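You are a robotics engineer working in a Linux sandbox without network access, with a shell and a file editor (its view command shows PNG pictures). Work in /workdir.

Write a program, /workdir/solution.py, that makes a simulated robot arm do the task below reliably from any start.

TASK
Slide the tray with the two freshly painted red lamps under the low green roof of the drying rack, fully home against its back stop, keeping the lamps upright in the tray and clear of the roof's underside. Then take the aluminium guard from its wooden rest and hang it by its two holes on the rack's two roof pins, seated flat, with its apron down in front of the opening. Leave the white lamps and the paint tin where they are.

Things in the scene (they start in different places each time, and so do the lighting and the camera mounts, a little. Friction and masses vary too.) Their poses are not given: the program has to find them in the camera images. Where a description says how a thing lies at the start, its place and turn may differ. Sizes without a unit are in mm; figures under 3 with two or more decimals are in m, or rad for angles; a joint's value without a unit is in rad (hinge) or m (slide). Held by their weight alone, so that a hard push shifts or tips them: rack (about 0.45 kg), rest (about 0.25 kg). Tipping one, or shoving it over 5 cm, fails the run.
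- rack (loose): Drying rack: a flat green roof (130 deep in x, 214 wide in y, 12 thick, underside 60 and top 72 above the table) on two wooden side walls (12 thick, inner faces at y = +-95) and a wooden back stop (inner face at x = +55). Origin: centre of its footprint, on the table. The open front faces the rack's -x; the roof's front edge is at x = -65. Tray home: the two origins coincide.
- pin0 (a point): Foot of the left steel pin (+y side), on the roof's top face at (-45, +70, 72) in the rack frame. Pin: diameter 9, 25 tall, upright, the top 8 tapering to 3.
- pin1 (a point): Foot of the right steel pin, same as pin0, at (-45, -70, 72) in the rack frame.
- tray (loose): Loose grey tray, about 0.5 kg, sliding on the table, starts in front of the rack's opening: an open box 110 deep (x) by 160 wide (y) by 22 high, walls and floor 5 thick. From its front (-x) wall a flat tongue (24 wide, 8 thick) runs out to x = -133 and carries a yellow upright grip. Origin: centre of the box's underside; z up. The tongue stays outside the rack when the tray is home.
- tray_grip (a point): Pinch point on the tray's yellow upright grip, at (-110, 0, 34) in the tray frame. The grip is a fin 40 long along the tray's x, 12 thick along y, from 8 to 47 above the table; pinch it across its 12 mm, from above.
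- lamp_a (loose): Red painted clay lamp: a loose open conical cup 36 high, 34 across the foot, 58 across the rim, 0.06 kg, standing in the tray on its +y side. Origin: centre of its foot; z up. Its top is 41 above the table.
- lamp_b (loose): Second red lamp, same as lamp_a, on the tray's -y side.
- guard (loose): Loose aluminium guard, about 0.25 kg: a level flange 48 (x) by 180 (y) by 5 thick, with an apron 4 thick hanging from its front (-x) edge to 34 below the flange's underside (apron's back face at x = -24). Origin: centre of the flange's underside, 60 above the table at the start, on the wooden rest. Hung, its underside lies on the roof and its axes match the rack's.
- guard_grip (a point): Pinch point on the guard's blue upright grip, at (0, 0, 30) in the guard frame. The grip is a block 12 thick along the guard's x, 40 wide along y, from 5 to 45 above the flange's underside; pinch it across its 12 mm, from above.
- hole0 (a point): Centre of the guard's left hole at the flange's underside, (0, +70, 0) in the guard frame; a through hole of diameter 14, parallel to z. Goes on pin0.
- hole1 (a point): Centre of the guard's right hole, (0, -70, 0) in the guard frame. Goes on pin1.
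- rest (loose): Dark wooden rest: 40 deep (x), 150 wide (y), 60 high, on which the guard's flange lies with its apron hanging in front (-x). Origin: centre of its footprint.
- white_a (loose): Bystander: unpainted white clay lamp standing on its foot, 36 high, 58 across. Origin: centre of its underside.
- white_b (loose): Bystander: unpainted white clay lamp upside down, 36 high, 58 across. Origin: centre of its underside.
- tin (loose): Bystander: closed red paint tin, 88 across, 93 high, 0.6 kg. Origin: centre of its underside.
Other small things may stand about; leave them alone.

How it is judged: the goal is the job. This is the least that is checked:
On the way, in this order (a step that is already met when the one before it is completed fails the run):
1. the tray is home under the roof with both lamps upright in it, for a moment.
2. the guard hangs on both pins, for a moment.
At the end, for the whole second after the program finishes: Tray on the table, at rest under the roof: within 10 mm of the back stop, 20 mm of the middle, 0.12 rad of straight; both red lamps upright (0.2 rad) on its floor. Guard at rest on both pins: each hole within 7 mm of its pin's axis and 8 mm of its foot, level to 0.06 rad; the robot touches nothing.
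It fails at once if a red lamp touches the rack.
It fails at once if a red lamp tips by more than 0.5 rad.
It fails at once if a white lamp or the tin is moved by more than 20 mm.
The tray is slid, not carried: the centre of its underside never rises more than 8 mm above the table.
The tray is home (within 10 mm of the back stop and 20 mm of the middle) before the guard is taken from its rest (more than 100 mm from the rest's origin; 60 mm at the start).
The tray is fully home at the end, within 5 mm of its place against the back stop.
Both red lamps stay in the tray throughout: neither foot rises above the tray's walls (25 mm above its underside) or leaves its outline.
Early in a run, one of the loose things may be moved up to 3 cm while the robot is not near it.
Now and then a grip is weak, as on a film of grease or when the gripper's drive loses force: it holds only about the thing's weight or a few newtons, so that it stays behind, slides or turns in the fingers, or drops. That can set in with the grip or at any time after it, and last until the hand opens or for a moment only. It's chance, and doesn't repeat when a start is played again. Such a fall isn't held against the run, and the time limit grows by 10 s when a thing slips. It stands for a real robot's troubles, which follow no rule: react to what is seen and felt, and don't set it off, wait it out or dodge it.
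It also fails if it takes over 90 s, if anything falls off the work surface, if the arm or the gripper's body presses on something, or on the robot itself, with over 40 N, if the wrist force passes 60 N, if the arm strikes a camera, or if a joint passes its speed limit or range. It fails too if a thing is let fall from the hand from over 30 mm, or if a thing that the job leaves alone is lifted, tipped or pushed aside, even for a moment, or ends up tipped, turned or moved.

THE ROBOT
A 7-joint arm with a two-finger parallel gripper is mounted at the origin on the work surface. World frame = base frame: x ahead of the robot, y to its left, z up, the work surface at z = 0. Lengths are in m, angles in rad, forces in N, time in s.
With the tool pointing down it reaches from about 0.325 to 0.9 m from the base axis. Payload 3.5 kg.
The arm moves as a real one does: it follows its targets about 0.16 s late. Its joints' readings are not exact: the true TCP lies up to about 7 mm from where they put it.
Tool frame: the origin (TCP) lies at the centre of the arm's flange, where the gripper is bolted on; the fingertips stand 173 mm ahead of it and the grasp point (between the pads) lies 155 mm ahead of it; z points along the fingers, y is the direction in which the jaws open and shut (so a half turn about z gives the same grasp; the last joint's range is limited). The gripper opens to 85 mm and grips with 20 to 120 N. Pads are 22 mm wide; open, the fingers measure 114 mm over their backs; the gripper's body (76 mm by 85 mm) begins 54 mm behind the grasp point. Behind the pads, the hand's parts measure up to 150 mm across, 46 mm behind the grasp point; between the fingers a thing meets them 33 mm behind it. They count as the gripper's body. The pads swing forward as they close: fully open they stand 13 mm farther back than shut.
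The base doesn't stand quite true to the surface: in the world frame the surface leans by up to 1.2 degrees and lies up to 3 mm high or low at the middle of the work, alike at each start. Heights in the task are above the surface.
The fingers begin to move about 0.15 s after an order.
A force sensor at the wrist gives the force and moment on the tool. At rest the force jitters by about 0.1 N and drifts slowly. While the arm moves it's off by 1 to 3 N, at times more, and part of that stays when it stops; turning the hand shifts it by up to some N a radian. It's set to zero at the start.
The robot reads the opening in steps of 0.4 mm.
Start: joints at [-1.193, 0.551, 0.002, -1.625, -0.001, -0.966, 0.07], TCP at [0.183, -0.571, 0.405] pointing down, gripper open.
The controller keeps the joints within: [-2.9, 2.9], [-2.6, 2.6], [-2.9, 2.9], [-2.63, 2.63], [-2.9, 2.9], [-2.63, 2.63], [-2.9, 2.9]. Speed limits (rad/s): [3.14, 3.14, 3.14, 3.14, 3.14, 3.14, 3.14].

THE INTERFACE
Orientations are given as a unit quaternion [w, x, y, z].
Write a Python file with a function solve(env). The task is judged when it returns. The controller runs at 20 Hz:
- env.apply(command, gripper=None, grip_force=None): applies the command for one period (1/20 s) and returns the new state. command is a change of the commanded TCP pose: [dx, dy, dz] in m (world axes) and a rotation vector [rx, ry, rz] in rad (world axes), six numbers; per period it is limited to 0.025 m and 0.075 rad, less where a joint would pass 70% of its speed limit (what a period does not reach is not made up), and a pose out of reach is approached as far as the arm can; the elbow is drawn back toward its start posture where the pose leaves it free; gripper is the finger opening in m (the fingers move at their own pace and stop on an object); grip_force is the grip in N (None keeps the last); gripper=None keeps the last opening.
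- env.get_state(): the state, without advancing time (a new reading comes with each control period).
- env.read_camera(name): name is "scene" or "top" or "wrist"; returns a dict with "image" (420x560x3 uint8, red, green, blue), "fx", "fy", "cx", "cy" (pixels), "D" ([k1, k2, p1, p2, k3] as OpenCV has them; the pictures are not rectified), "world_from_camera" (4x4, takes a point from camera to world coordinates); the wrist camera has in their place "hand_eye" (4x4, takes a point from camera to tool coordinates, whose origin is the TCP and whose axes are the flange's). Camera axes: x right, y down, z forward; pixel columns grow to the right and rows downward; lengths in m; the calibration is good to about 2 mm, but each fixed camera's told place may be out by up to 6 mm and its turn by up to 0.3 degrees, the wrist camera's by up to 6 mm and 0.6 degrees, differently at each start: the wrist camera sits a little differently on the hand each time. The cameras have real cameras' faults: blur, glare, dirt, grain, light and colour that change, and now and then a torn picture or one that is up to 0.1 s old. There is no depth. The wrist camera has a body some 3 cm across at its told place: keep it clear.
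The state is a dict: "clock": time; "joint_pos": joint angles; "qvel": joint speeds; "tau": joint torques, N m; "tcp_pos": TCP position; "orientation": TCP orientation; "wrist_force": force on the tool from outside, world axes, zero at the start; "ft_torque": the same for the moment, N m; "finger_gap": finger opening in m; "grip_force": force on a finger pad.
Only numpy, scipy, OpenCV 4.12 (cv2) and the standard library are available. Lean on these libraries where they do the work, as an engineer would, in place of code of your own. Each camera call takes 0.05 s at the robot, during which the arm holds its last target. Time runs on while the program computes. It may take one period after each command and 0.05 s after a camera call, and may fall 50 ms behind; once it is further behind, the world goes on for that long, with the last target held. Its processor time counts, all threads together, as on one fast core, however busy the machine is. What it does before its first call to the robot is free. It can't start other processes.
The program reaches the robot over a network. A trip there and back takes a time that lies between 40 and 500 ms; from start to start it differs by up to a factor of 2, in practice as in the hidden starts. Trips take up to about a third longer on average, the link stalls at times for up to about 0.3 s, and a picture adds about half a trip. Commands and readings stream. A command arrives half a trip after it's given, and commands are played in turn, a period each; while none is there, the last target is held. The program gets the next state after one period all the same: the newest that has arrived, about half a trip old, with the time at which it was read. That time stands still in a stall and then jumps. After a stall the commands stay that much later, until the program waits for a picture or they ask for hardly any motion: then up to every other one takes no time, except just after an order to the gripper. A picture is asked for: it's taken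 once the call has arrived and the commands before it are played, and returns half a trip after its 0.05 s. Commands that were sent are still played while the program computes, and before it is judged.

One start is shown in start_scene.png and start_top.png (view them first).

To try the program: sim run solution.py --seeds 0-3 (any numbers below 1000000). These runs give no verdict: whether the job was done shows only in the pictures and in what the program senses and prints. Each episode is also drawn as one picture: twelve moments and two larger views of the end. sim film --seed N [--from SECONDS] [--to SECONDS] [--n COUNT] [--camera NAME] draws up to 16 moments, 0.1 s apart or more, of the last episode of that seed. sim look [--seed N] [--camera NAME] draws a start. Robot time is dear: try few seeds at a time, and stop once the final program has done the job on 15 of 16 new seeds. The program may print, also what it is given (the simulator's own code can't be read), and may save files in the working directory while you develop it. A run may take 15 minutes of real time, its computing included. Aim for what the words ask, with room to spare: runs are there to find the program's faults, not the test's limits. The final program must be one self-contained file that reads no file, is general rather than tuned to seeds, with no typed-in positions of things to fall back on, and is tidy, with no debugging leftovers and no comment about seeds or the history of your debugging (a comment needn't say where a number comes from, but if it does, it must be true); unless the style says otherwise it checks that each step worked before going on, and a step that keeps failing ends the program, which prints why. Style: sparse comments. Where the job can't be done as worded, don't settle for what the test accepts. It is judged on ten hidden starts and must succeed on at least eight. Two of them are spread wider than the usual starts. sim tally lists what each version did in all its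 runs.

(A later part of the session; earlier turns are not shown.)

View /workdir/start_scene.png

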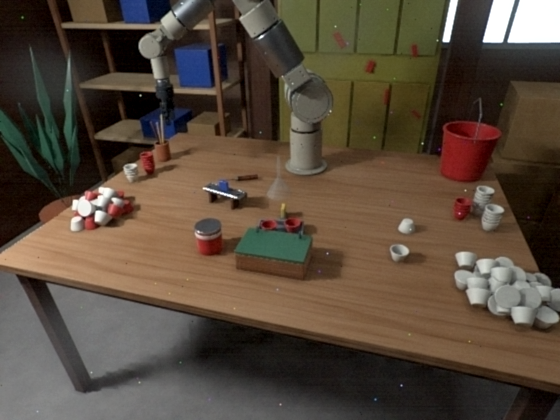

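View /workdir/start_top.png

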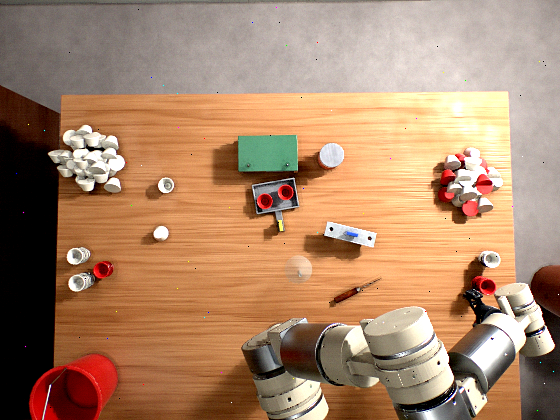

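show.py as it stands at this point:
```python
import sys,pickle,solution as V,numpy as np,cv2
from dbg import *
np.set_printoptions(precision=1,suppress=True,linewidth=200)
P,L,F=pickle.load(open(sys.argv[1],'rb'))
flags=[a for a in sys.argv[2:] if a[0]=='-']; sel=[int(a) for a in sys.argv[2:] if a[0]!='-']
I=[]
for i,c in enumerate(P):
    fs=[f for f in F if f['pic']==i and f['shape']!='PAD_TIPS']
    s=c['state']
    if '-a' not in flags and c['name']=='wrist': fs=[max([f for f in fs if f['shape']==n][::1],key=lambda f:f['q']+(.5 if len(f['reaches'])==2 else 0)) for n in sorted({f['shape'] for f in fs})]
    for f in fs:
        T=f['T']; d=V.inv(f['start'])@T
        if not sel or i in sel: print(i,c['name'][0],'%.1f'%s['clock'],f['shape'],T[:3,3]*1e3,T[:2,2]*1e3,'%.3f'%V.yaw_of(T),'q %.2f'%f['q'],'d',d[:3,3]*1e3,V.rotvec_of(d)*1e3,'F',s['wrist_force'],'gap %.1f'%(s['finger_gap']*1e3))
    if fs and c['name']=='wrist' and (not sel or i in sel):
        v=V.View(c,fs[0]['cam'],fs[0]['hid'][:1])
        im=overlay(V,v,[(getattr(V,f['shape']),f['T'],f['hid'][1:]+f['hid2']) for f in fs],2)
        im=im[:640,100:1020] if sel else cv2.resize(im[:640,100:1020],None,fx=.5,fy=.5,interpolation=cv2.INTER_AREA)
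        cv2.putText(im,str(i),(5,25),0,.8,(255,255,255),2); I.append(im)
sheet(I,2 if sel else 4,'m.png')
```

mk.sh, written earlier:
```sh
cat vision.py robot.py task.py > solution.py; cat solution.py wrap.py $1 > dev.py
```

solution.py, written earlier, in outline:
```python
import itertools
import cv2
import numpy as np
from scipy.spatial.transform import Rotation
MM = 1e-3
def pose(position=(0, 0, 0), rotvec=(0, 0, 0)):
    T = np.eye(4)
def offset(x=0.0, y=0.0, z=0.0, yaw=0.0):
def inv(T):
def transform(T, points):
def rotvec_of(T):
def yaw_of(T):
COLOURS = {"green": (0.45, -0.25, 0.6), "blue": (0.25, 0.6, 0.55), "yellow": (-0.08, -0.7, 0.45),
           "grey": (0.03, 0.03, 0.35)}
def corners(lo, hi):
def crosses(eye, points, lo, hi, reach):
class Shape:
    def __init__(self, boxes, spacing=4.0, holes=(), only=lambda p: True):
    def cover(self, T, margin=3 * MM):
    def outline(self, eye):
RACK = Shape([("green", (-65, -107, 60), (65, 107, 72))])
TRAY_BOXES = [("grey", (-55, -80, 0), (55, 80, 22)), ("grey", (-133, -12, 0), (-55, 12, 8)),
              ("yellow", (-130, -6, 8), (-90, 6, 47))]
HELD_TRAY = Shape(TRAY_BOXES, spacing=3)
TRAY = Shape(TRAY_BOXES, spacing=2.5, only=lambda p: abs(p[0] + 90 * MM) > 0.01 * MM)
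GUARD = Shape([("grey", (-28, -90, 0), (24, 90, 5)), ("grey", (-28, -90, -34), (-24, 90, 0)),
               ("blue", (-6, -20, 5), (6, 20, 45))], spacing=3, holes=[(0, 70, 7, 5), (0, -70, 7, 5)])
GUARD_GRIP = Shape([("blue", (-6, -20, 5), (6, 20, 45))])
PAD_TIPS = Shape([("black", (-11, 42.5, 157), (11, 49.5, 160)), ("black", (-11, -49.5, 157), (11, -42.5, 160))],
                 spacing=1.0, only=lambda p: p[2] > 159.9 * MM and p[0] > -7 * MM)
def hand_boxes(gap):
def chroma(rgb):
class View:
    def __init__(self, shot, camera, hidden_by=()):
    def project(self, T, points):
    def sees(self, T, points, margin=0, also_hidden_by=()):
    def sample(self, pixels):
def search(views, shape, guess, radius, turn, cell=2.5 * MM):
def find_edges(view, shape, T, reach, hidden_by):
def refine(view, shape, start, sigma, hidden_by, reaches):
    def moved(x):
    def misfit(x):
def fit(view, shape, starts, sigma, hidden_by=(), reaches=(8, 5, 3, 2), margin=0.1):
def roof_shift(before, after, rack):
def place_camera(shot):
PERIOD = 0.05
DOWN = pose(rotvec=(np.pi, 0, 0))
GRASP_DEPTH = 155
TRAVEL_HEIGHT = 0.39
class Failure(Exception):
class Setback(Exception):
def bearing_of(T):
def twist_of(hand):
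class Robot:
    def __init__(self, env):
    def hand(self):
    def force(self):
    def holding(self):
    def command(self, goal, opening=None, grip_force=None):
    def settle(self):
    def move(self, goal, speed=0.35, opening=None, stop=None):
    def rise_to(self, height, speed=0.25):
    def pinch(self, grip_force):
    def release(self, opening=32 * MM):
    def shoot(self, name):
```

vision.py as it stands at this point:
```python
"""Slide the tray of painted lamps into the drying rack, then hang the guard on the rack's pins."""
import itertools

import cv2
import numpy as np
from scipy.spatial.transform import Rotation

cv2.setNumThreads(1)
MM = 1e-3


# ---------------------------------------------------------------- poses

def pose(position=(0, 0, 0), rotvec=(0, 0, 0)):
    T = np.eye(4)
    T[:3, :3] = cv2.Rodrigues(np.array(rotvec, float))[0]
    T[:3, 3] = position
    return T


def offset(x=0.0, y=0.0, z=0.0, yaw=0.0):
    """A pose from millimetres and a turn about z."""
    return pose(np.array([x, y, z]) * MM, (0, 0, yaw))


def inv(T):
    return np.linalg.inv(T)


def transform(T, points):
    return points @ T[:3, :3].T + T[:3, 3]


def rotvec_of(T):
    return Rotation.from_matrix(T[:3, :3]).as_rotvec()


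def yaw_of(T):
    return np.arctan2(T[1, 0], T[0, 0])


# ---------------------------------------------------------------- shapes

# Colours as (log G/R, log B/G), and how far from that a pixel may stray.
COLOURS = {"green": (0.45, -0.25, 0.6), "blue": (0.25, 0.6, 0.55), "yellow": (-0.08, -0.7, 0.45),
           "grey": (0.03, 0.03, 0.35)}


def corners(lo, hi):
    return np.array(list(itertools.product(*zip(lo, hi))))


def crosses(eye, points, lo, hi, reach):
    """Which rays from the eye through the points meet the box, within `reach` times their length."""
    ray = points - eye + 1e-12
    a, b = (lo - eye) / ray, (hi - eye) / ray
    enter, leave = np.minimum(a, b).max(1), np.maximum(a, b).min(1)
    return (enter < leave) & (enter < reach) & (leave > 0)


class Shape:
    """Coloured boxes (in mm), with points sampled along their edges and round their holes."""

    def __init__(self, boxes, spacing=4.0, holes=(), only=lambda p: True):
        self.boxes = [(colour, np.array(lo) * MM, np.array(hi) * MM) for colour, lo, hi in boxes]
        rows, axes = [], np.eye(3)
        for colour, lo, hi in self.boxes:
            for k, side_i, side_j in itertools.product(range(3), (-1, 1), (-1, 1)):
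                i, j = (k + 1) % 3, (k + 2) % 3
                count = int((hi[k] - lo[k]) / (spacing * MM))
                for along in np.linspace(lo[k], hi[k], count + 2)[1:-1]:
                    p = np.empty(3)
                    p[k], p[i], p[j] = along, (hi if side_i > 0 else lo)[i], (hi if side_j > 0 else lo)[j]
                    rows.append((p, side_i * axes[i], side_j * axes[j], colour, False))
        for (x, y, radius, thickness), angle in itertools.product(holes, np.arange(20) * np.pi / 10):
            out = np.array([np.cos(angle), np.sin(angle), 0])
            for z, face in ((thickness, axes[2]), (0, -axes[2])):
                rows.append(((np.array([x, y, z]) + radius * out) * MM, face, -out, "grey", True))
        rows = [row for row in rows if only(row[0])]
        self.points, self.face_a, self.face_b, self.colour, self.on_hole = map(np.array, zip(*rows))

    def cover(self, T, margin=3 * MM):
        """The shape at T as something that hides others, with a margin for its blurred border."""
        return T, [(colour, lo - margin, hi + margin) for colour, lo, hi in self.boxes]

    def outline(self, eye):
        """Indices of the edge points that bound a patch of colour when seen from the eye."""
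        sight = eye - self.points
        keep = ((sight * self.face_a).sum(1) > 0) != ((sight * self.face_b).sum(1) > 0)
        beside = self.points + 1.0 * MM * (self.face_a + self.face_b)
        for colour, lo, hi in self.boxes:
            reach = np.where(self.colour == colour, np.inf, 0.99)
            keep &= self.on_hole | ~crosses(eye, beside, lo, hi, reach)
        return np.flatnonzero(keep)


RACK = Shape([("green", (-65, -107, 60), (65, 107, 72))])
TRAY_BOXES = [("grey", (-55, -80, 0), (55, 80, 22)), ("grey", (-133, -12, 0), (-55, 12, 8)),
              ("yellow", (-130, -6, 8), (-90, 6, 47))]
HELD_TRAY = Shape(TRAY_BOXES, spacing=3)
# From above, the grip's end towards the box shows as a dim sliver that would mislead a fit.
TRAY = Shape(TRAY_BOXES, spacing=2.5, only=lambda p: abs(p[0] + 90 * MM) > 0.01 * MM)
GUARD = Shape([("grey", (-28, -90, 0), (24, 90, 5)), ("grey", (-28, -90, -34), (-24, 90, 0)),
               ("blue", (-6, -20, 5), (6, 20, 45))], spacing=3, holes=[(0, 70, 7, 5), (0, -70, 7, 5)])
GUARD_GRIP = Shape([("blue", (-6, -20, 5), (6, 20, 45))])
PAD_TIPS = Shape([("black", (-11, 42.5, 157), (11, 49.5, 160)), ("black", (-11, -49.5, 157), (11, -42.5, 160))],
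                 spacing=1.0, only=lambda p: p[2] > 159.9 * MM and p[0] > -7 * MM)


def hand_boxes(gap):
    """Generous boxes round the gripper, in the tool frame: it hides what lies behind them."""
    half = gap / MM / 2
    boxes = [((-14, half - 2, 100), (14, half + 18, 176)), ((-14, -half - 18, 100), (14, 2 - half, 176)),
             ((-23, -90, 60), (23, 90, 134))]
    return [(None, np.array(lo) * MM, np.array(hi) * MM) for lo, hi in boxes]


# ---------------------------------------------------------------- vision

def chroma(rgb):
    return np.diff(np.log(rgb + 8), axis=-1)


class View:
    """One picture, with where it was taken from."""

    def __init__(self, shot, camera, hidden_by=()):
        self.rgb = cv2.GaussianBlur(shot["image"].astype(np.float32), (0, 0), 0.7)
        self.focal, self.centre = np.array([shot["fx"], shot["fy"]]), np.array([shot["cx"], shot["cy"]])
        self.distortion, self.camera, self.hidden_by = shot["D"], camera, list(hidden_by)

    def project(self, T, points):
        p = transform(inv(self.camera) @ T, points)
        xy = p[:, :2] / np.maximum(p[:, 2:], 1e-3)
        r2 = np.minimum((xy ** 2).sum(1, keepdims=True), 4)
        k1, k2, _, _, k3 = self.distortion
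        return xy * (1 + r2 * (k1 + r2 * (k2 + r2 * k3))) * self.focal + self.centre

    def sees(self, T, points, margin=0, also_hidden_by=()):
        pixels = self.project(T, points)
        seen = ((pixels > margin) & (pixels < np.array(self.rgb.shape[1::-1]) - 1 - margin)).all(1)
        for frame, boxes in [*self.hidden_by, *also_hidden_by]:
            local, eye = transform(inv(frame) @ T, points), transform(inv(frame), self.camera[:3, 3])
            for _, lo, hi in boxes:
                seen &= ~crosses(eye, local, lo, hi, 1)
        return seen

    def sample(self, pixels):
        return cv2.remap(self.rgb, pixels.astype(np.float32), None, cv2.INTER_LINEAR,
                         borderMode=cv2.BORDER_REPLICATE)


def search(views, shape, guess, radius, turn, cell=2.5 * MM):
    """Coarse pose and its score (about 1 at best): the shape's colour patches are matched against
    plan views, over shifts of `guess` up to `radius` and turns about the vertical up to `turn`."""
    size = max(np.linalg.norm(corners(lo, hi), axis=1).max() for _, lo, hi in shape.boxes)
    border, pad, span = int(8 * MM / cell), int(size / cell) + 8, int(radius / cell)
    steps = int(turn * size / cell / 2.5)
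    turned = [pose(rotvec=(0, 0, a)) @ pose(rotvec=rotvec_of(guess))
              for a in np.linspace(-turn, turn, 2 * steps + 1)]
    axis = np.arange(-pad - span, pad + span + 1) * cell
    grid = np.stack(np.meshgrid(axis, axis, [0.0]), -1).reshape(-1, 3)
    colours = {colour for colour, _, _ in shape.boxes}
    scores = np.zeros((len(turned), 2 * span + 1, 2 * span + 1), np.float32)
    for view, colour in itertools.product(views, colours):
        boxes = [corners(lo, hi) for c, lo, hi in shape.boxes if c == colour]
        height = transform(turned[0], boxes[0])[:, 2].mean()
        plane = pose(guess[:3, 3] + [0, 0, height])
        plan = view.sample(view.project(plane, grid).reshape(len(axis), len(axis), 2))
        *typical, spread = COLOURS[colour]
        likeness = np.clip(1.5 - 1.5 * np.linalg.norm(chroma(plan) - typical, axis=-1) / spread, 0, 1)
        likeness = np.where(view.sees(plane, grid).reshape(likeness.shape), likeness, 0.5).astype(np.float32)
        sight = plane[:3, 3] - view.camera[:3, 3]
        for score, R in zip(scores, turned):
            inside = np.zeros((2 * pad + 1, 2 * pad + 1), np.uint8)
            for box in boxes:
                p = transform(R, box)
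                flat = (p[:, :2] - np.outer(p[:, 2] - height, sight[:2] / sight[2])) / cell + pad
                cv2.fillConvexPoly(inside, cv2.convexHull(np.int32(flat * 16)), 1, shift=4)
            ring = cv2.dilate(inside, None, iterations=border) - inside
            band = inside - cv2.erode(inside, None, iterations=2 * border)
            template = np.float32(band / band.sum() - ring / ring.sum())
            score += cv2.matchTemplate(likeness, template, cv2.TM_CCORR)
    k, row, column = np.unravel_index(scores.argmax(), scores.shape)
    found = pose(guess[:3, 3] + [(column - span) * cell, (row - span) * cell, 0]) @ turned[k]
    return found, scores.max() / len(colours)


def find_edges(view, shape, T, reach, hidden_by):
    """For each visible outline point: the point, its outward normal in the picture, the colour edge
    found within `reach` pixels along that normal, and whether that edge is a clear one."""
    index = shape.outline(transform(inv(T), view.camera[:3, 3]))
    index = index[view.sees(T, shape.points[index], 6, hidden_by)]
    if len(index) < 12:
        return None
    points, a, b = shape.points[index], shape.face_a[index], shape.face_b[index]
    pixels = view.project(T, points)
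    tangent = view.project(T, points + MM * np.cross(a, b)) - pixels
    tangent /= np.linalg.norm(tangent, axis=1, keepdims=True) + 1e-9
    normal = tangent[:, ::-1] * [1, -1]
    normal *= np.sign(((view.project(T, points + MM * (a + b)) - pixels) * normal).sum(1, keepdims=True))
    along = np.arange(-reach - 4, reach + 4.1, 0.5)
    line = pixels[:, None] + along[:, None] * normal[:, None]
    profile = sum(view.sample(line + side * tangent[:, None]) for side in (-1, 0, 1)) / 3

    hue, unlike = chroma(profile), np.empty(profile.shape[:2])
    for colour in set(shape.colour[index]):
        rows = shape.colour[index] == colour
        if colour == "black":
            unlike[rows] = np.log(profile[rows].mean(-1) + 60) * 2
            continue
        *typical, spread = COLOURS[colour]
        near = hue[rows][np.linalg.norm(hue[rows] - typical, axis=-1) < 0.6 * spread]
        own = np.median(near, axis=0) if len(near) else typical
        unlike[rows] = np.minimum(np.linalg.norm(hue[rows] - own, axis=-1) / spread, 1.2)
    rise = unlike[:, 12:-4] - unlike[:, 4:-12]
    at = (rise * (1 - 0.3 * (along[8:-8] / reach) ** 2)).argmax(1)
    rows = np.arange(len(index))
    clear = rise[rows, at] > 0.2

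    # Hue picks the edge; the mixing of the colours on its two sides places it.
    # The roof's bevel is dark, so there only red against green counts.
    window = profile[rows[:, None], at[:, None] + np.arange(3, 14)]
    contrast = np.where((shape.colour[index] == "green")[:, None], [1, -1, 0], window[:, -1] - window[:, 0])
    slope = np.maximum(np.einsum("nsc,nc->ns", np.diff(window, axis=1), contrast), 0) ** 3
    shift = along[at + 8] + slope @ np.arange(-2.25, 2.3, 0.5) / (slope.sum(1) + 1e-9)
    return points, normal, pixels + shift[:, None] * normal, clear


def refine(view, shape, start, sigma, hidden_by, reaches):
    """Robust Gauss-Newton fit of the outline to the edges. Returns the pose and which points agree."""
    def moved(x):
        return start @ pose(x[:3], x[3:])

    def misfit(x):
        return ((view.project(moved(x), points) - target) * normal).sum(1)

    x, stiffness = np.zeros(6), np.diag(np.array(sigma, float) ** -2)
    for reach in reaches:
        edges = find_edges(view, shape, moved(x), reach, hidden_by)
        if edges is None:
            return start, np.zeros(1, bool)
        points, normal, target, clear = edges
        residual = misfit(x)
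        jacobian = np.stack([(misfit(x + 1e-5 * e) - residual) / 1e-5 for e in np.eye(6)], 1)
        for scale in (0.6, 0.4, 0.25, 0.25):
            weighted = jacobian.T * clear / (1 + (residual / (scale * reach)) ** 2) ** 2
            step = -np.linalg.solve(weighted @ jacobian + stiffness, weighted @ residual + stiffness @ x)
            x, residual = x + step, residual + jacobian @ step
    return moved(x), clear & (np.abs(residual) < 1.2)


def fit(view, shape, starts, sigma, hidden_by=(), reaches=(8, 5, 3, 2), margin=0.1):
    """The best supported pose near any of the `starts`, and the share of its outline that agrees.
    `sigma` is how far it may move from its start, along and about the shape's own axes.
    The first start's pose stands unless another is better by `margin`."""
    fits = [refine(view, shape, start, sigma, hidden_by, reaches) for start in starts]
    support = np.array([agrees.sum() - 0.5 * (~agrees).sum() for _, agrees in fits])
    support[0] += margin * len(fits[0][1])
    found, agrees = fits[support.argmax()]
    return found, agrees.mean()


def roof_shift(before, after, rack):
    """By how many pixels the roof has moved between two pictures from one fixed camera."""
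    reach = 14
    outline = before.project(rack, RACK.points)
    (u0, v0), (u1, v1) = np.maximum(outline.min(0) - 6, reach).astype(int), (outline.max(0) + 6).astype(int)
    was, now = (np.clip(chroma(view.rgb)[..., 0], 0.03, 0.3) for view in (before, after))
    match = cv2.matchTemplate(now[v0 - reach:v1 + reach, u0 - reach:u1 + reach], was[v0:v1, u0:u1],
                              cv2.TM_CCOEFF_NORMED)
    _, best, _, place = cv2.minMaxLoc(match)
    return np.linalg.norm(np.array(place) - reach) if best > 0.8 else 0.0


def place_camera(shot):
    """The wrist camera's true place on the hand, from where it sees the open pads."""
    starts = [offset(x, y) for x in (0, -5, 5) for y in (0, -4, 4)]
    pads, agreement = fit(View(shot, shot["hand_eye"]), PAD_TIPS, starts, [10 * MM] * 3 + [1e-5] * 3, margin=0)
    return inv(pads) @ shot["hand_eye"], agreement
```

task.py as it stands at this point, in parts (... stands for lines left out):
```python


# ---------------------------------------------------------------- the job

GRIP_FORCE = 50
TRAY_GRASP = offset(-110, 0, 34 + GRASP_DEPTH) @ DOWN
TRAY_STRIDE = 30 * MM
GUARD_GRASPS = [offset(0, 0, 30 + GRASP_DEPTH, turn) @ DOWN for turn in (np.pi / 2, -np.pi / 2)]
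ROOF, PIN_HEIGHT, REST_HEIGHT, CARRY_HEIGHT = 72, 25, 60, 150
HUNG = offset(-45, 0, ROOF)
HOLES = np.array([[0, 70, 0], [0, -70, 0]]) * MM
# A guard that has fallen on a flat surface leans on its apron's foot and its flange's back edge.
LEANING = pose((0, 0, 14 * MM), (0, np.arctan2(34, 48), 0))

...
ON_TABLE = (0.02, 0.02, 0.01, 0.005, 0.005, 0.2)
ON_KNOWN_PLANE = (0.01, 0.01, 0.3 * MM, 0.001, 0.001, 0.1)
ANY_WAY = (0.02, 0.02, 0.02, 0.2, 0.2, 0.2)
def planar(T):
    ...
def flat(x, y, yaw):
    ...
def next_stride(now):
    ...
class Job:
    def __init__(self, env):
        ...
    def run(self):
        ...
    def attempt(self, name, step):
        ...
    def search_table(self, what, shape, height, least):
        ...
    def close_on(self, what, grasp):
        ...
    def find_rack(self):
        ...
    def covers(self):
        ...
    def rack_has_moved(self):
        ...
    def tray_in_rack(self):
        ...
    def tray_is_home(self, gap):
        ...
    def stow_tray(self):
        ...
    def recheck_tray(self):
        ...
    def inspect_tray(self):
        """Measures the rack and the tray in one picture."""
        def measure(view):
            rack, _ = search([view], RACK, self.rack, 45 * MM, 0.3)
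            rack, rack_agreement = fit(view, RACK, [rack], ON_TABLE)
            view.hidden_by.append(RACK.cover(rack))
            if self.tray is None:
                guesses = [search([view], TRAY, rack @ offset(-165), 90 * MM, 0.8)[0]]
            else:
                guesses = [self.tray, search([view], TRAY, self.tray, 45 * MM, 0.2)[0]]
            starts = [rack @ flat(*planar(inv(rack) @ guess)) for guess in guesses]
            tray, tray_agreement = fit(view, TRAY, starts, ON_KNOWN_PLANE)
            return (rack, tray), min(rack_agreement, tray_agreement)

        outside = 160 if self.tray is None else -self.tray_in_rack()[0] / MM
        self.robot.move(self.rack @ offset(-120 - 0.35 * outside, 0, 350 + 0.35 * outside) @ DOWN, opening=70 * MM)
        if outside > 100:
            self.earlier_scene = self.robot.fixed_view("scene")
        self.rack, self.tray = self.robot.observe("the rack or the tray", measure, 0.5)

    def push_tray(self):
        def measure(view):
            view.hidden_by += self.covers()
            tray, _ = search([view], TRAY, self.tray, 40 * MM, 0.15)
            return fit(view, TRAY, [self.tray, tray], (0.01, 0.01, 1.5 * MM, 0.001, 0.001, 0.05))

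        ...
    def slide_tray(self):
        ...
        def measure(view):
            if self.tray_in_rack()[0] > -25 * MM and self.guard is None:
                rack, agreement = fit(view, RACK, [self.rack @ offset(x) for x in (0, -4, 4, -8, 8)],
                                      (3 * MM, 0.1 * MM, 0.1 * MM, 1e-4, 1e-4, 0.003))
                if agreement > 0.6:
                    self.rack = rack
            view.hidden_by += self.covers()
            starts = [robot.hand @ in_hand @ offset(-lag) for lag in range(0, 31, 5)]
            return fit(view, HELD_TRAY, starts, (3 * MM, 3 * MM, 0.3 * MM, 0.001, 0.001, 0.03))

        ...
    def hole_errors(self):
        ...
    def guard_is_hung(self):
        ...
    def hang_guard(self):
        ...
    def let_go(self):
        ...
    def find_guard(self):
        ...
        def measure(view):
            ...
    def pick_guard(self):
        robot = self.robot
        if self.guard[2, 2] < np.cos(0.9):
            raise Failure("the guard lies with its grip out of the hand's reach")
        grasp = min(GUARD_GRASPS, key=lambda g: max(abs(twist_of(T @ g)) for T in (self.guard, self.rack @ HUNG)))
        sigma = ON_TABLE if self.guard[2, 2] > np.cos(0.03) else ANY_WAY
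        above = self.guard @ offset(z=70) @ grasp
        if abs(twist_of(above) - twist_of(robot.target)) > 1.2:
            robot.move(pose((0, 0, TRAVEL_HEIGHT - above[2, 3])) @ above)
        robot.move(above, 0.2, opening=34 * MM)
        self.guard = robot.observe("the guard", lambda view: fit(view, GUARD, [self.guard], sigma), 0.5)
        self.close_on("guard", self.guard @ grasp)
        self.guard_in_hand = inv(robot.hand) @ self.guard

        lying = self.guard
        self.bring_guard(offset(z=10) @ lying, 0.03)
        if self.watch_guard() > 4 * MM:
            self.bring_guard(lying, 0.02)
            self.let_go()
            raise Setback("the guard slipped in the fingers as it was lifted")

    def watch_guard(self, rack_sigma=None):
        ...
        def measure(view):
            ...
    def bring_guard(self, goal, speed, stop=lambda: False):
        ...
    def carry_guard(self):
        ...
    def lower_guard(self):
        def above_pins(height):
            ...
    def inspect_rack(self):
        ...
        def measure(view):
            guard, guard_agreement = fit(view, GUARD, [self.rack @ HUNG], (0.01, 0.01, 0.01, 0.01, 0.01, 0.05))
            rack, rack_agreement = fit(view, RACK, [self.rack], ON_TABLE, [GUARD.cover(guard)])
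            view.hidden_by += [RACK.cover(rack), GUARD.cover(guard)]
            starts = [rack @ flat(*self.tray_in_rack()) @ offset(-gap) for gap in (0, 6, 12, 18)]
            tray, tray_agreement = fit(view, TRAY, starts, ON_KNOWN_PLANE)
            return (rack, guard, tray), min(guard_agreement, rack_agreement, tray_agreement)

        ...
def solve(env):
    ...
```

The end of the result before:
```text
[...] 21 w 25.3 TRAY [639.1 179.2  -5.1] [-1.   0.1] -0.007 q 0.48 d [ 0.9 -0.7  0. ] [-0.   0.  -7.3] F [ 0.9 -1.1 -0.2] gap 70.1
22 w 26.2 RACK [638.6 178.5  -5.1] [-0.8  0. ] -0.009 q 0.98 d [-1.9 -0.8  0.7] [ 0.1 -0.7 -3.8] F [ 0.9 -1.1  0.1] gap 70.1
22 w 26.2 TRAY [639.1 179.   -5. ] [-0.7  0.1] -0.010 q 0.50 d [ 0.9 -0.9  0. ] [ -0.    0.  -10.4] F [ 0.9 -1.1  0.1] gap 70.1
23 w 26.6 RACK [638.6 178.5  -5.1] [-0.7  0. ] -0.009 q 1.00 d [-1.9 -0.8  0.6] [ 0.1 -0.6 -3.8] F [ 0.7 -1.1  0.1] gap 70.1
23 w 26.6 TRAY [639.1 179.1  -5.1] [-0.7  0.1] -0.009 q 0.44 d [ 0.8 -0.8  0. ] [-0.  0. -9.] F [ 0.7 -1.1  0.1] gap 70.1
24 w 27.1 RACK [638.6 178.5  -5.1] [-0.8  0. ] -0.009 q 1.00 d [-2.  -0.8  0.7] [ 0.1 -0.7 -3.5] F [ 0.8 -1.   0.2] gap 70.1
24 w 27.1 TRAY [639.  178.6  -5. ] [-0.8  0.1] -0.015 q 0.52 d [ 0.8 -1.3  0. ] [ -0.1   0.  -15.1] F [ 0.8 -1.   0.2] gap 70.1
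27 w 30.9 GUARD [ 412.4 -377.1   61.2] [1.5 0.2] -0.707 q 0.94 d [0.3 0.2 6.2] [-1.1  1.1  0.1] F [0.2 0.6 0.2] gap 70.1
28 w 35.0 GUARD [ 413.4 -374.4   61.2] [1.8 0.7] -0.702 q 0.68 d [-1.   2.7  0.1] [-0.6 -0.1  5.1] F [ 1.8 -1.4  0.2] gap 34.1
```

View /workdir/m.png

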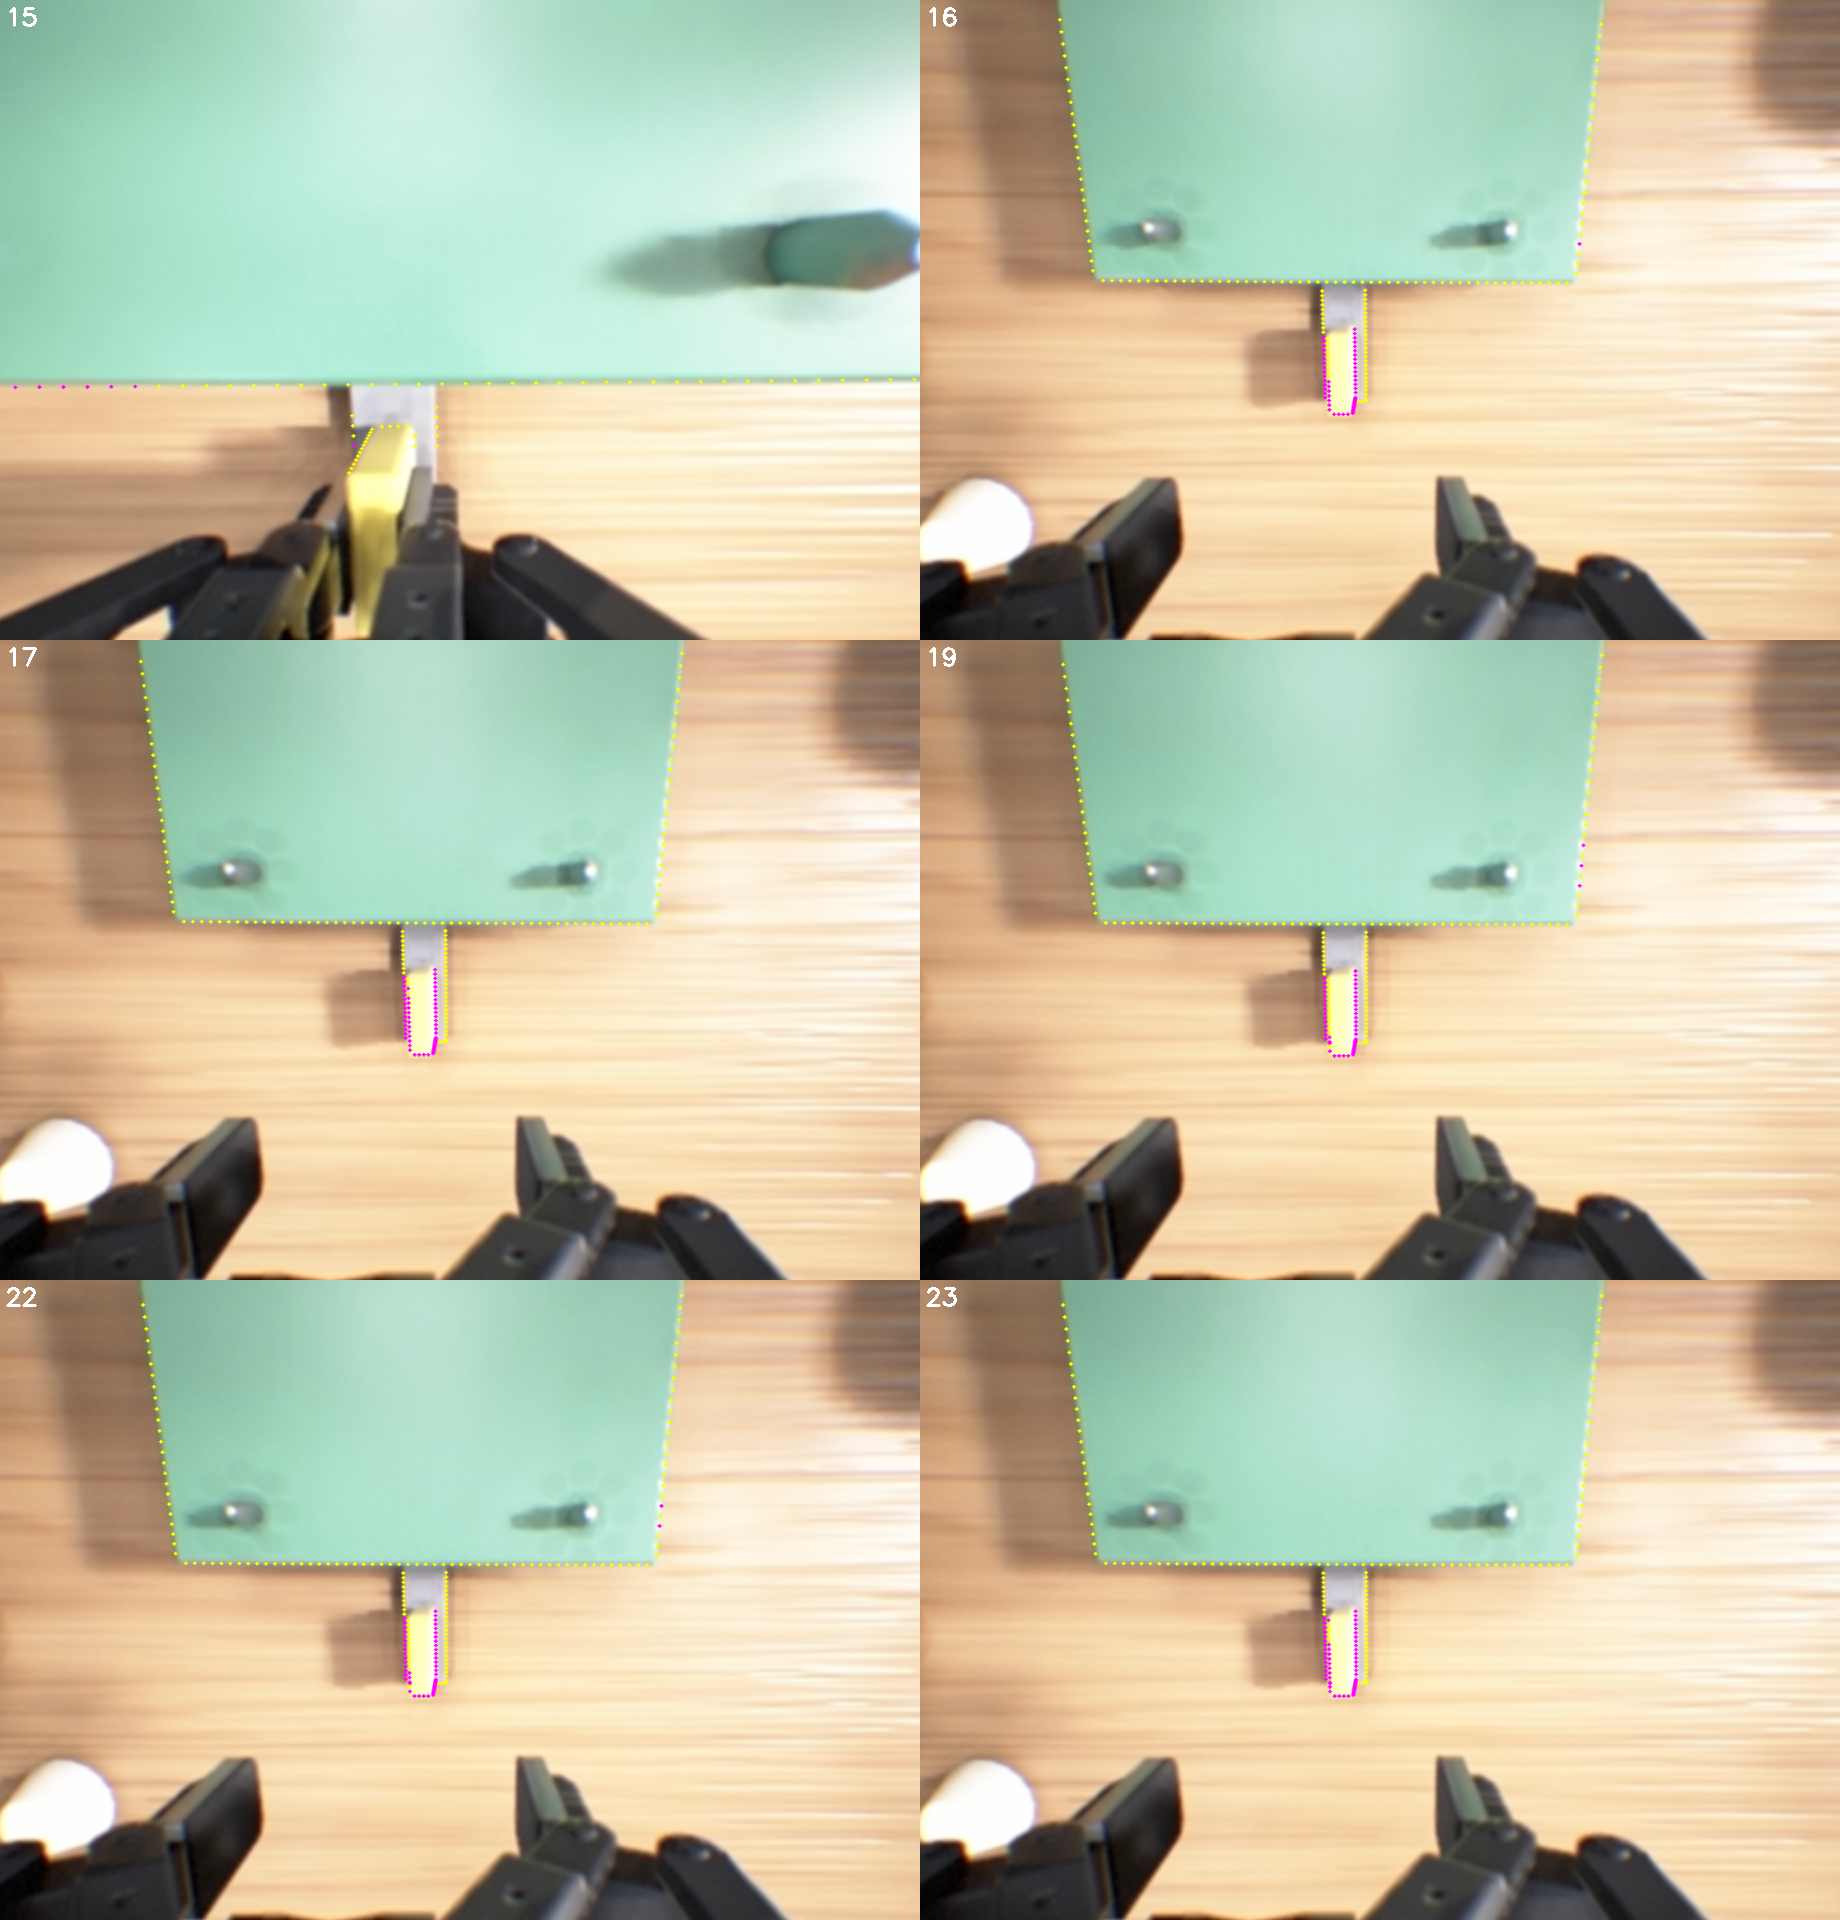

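```bash
cd /workdir; python3 show.py data/r_8190.pkl 4 14 15 16 18 19 >/dev/null
```

View /workdir/m.png

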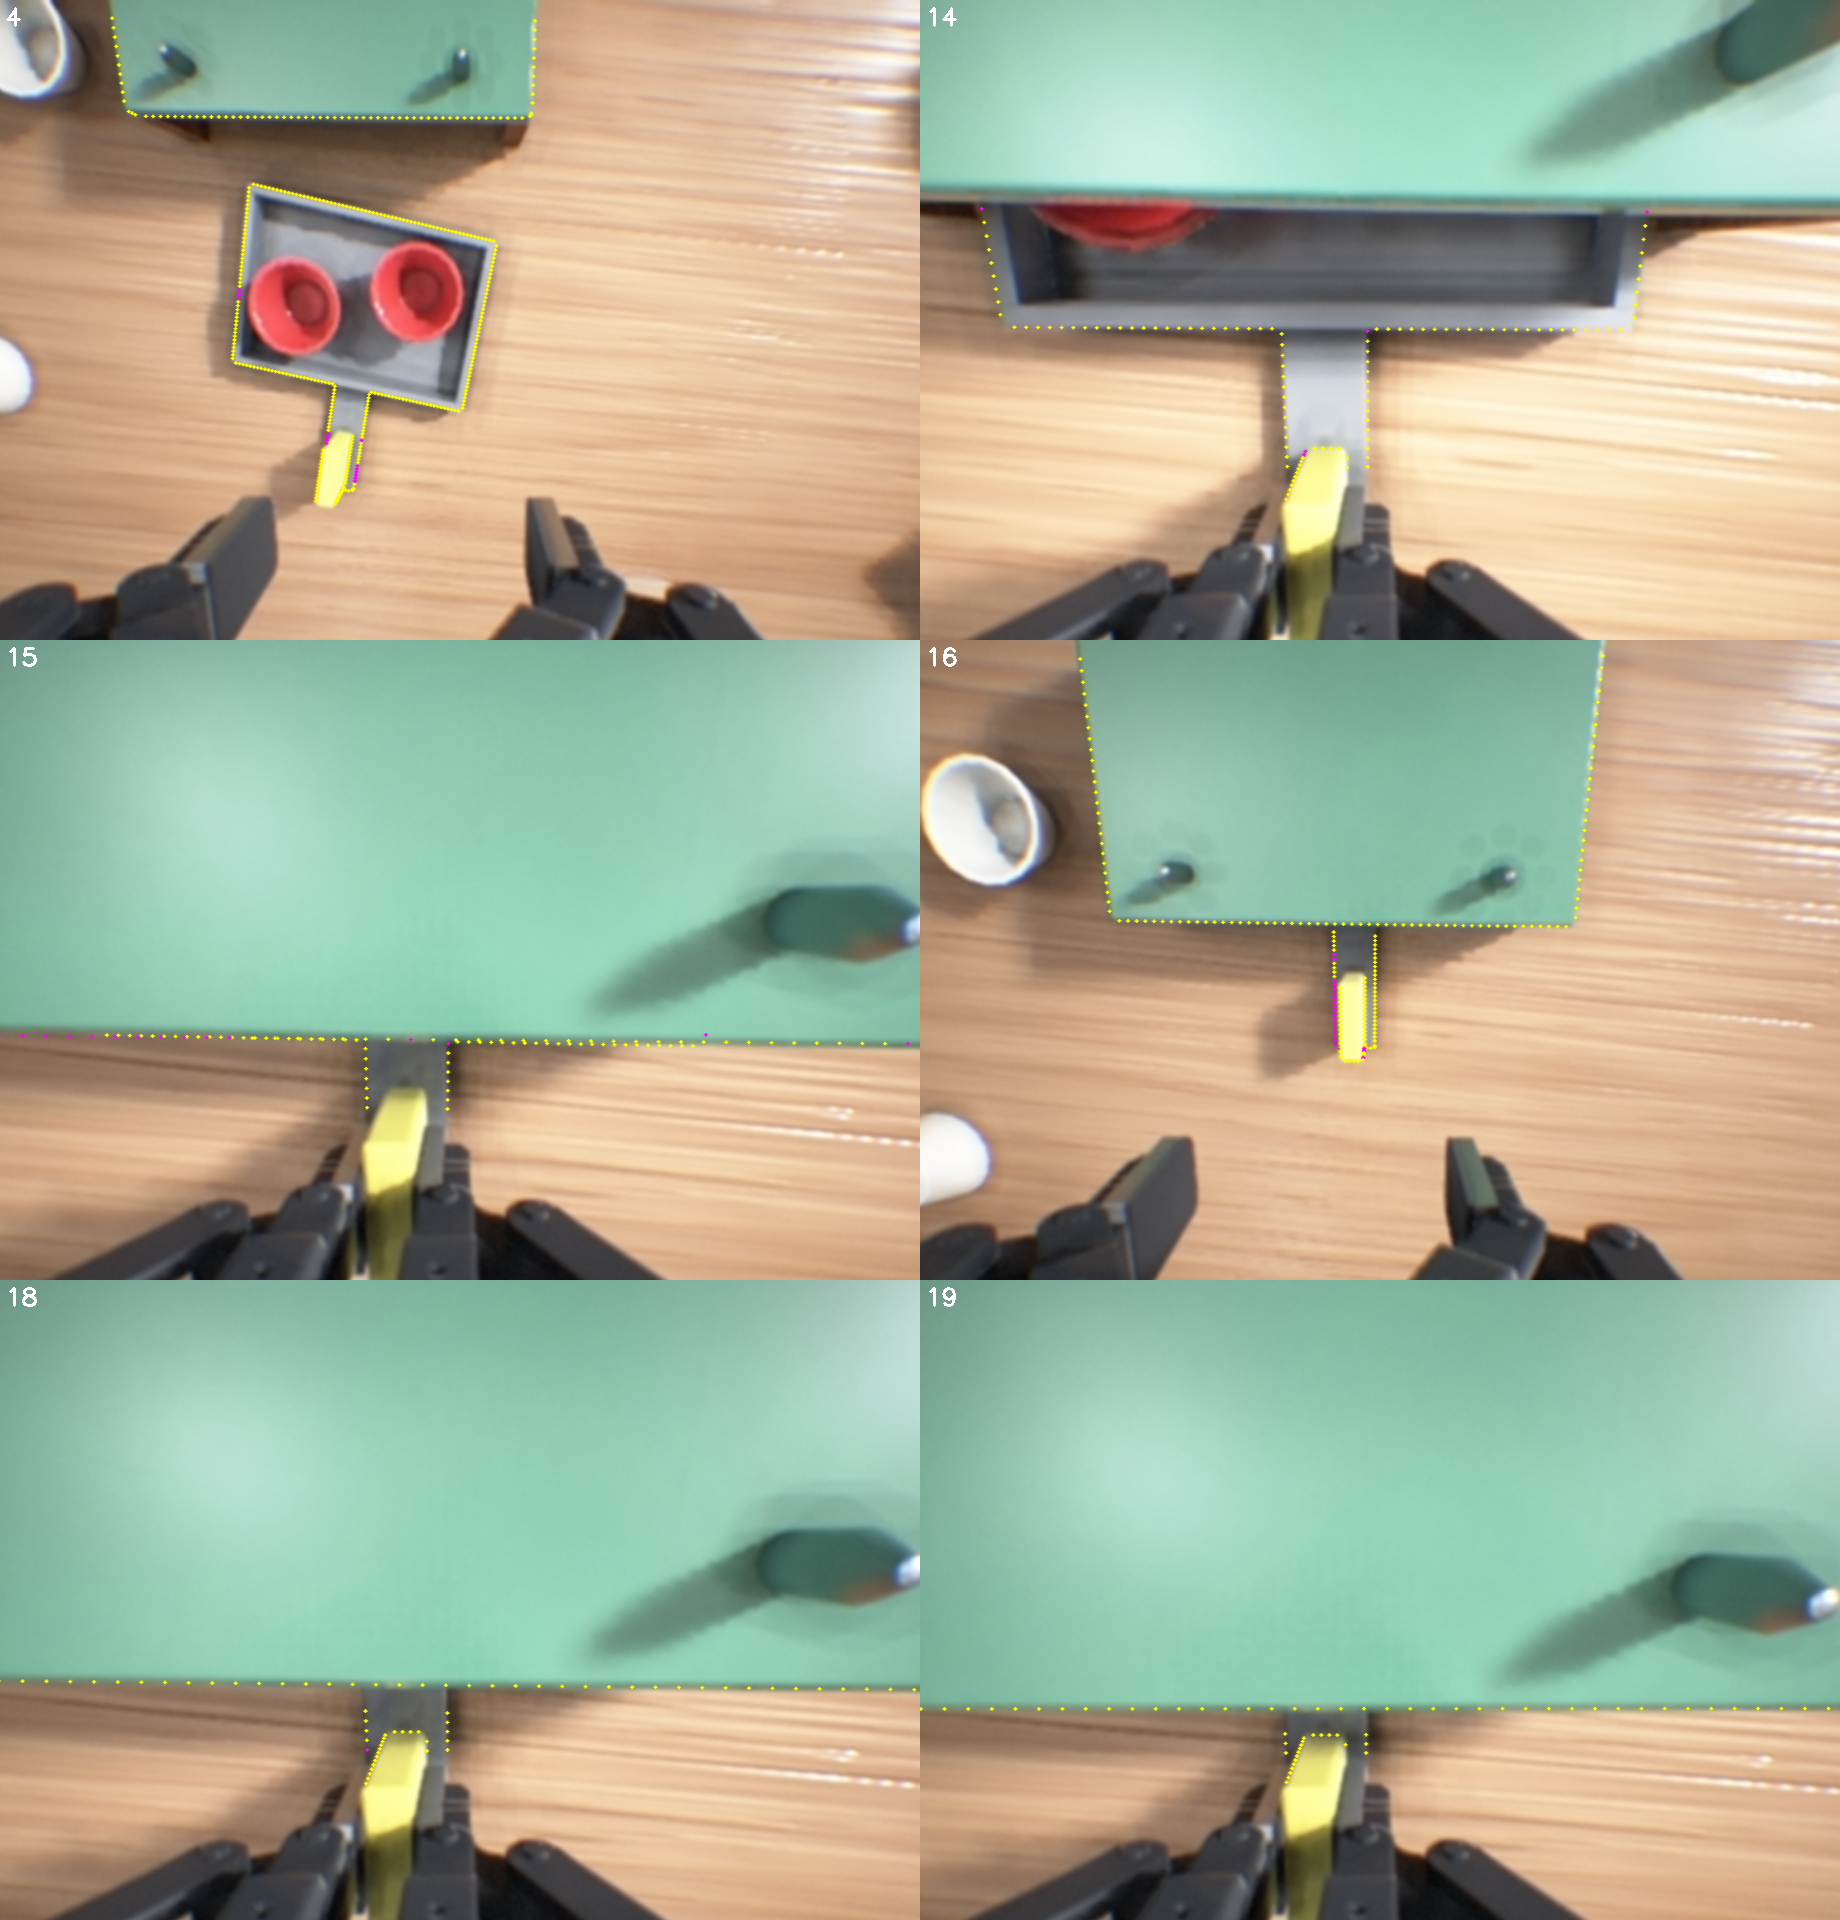

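```bash
cd /workdir; python3 - <<'E'
s=open('vision.py').read()
a=s.index("        *typical, spread = COLOURS[colour]\n        near"); b=s.index("    rise = unlike")
s=s[:a]+'''        # Glare bleaches colours, so the part's own hue and its contrast are taken from the picture.
        *typical, spread = COLOURS[colour]
        stray = np.linalg.norm(hue[rows] - typical, axis=-1)
        near = stray <= np.clip(np.quantile(stray, 0.25), 0.5 * spread, 1.1 * spread)
        own = np.median(hue[rows][near], axis=0) if near.any() else typical
        apart = np.linalg.norm(hue[rows] - own, axis=-1)
        unlike[rows] = np.minimum(apart / np.clip(np.median(apart[:, -1]), 0.2, spread), 1.2)
'''+s[b:]
open('vision.py','w').write(s)
s=open('task.py').read()
R=[("(3 * MM, 0.1 * MM, 0.1 * MM, 1e-4, 1e-4, 0.003))","(3 * MM, 0.1 * MM, 0.1 * MM, 1e-4, 1e-4, 0.02))"),
('''            return fit(view, HELD_TRAY, starts, (3 * MM, 3 * MM, 0.3 * MM, 0.001, 0.001, 0.03))
''','''            sigma = (3 * MM, 3 * MM, 0.3 * MM, 0.001, 0.001, 0.03)
            unslipped = fit(view, HELD_TRAY, starts[:1], sigma)
            return unslipped if unslipped[1] > 0.8 else fit(view, HELD_TRAY, starts, sigma)
'''),
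("fit(view, TRAY, starts, ON_KNOWN_PLANE)","fit(view, TRAY, starts, ON_KNOWN_PLANE, margin=0.02)"),
("(0.01, 0.01, 1.5 * MM, 0.001, 0.001, 0.05))","(0.01, 0.01, 1.5 * MM, 0.001, 0.001, 0.05), margin=0.02)"),
('''        grasp = min(GUARD_GRASPS, key=lambda g: max(abs(twist_of(T @ g)) for T in (self.guard, self.rack @ HUNG)))
        sigma = ON_TABLE if self.guard[2, 2] > np.cos(0.03) else ANY_WAY
''','''        twists = [max(abs(twist_of(T @ grasp)) for T in (self.guard, self.rack @ HUNG)) for grasp in GUARD_GRASPS]
        grasp = GUARD_GRASPS[0 if twists[0] < max(twists[1], 2.35) else 1]
        sigma = ANY_WAY
        if self.guard[2, 2] > np.cos(0.06):
            self.guard, sigma = pose(self.guard[:3, 3], (0, 0, yaw_of(self.guard))), ON_TABLE
'''),
("for turn in (np.pi / 2, -np.pi / 2)]","for turn in (-np.pi / 2, np.pi / 2)]"),
('"the rack or the tray", measure, 0.5','"the rack or the tray", measure, 0.45'),
]
for a,b in R:
    assert a in s,a
    s=s.replace(a,b)
open('task.py','w').write(s)
E
sh mk.sh; cat > reg.py <<'E'
import pickle,numpy as np,sys,glob
import solution as V
from solution import *
np.set_printoptions(precision=1,suppress=True,linewidth=200)
Q={}
for fn in sorted(glob.glob('data/r_*')):
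    P,L,F=pickle.load(open(fn,'rb'))
    if 'starts' not in F[0]: continue
    for f in F:
        v=View(P[f['pic']],f['cam'],f['hid'] if 'TRAY' in f['shape'] else f['hid'][:1])
        T,q=fit(v,getattr(V,f['shape']),f['starts'],f['sigma'],f['hid2'],f['reaches'])
        d=(inv(f['T'])@T)[:3,3]*1e3; Q.setdefault(f['shape'],[]).append((f['q'],q))
        if np.abs(d).max()>1 or q<.7: print(fn,f['pic'],f['shape'],'%.2f -> %.2f'%(f['q'],q),d)
for k,v in Q.items(): print(k,np.mean(v,0)*100,np.min(v,0)*100)
E
python3 reg.py
```

```text
data/r_10138.pkl 24 TRAY 0.66 -> 0.65 [ 0.   0.2 -0. ]
data/r_11074.pkl 17 TRAY 0.41 -> 0.79 [-1.1 -1.   0. ]
data/r_11074.pkl 18 TRAY 0.39 -> 0.79 [-1.1 -0.9  0. ]
data/r_11074.pkl 28 GUARD 0.68 -> 0.69 [-0.  0. -0.]
data/r_11074.pkl 31 GUARD 0.81 -> 0.90 [ 0.1 -0.2 -1.3]
data/r_8190.pkl 15 RACK 0.54 -> 0.54 [-0. -0.  0.]
data/r_8190.pkl 29 TRAY 0.64 -> 0.63 [-0.   0.2  0. ]
data/r_8283.pkl 23 TRAY 0.42 -> 0.55 [ 0.1 -1.  -0. ]
PAD_TIPS [98.2 98.2] [93.8 93.8]
RACK [97.5 98. ] [54. 54.]
TRAY [76.4 83.5] [39.3 54.7]
HELD_TRAY [94.4 94.8] [79.  85.9]
GUARD [84.  86.3] [63.2 68.8]
```

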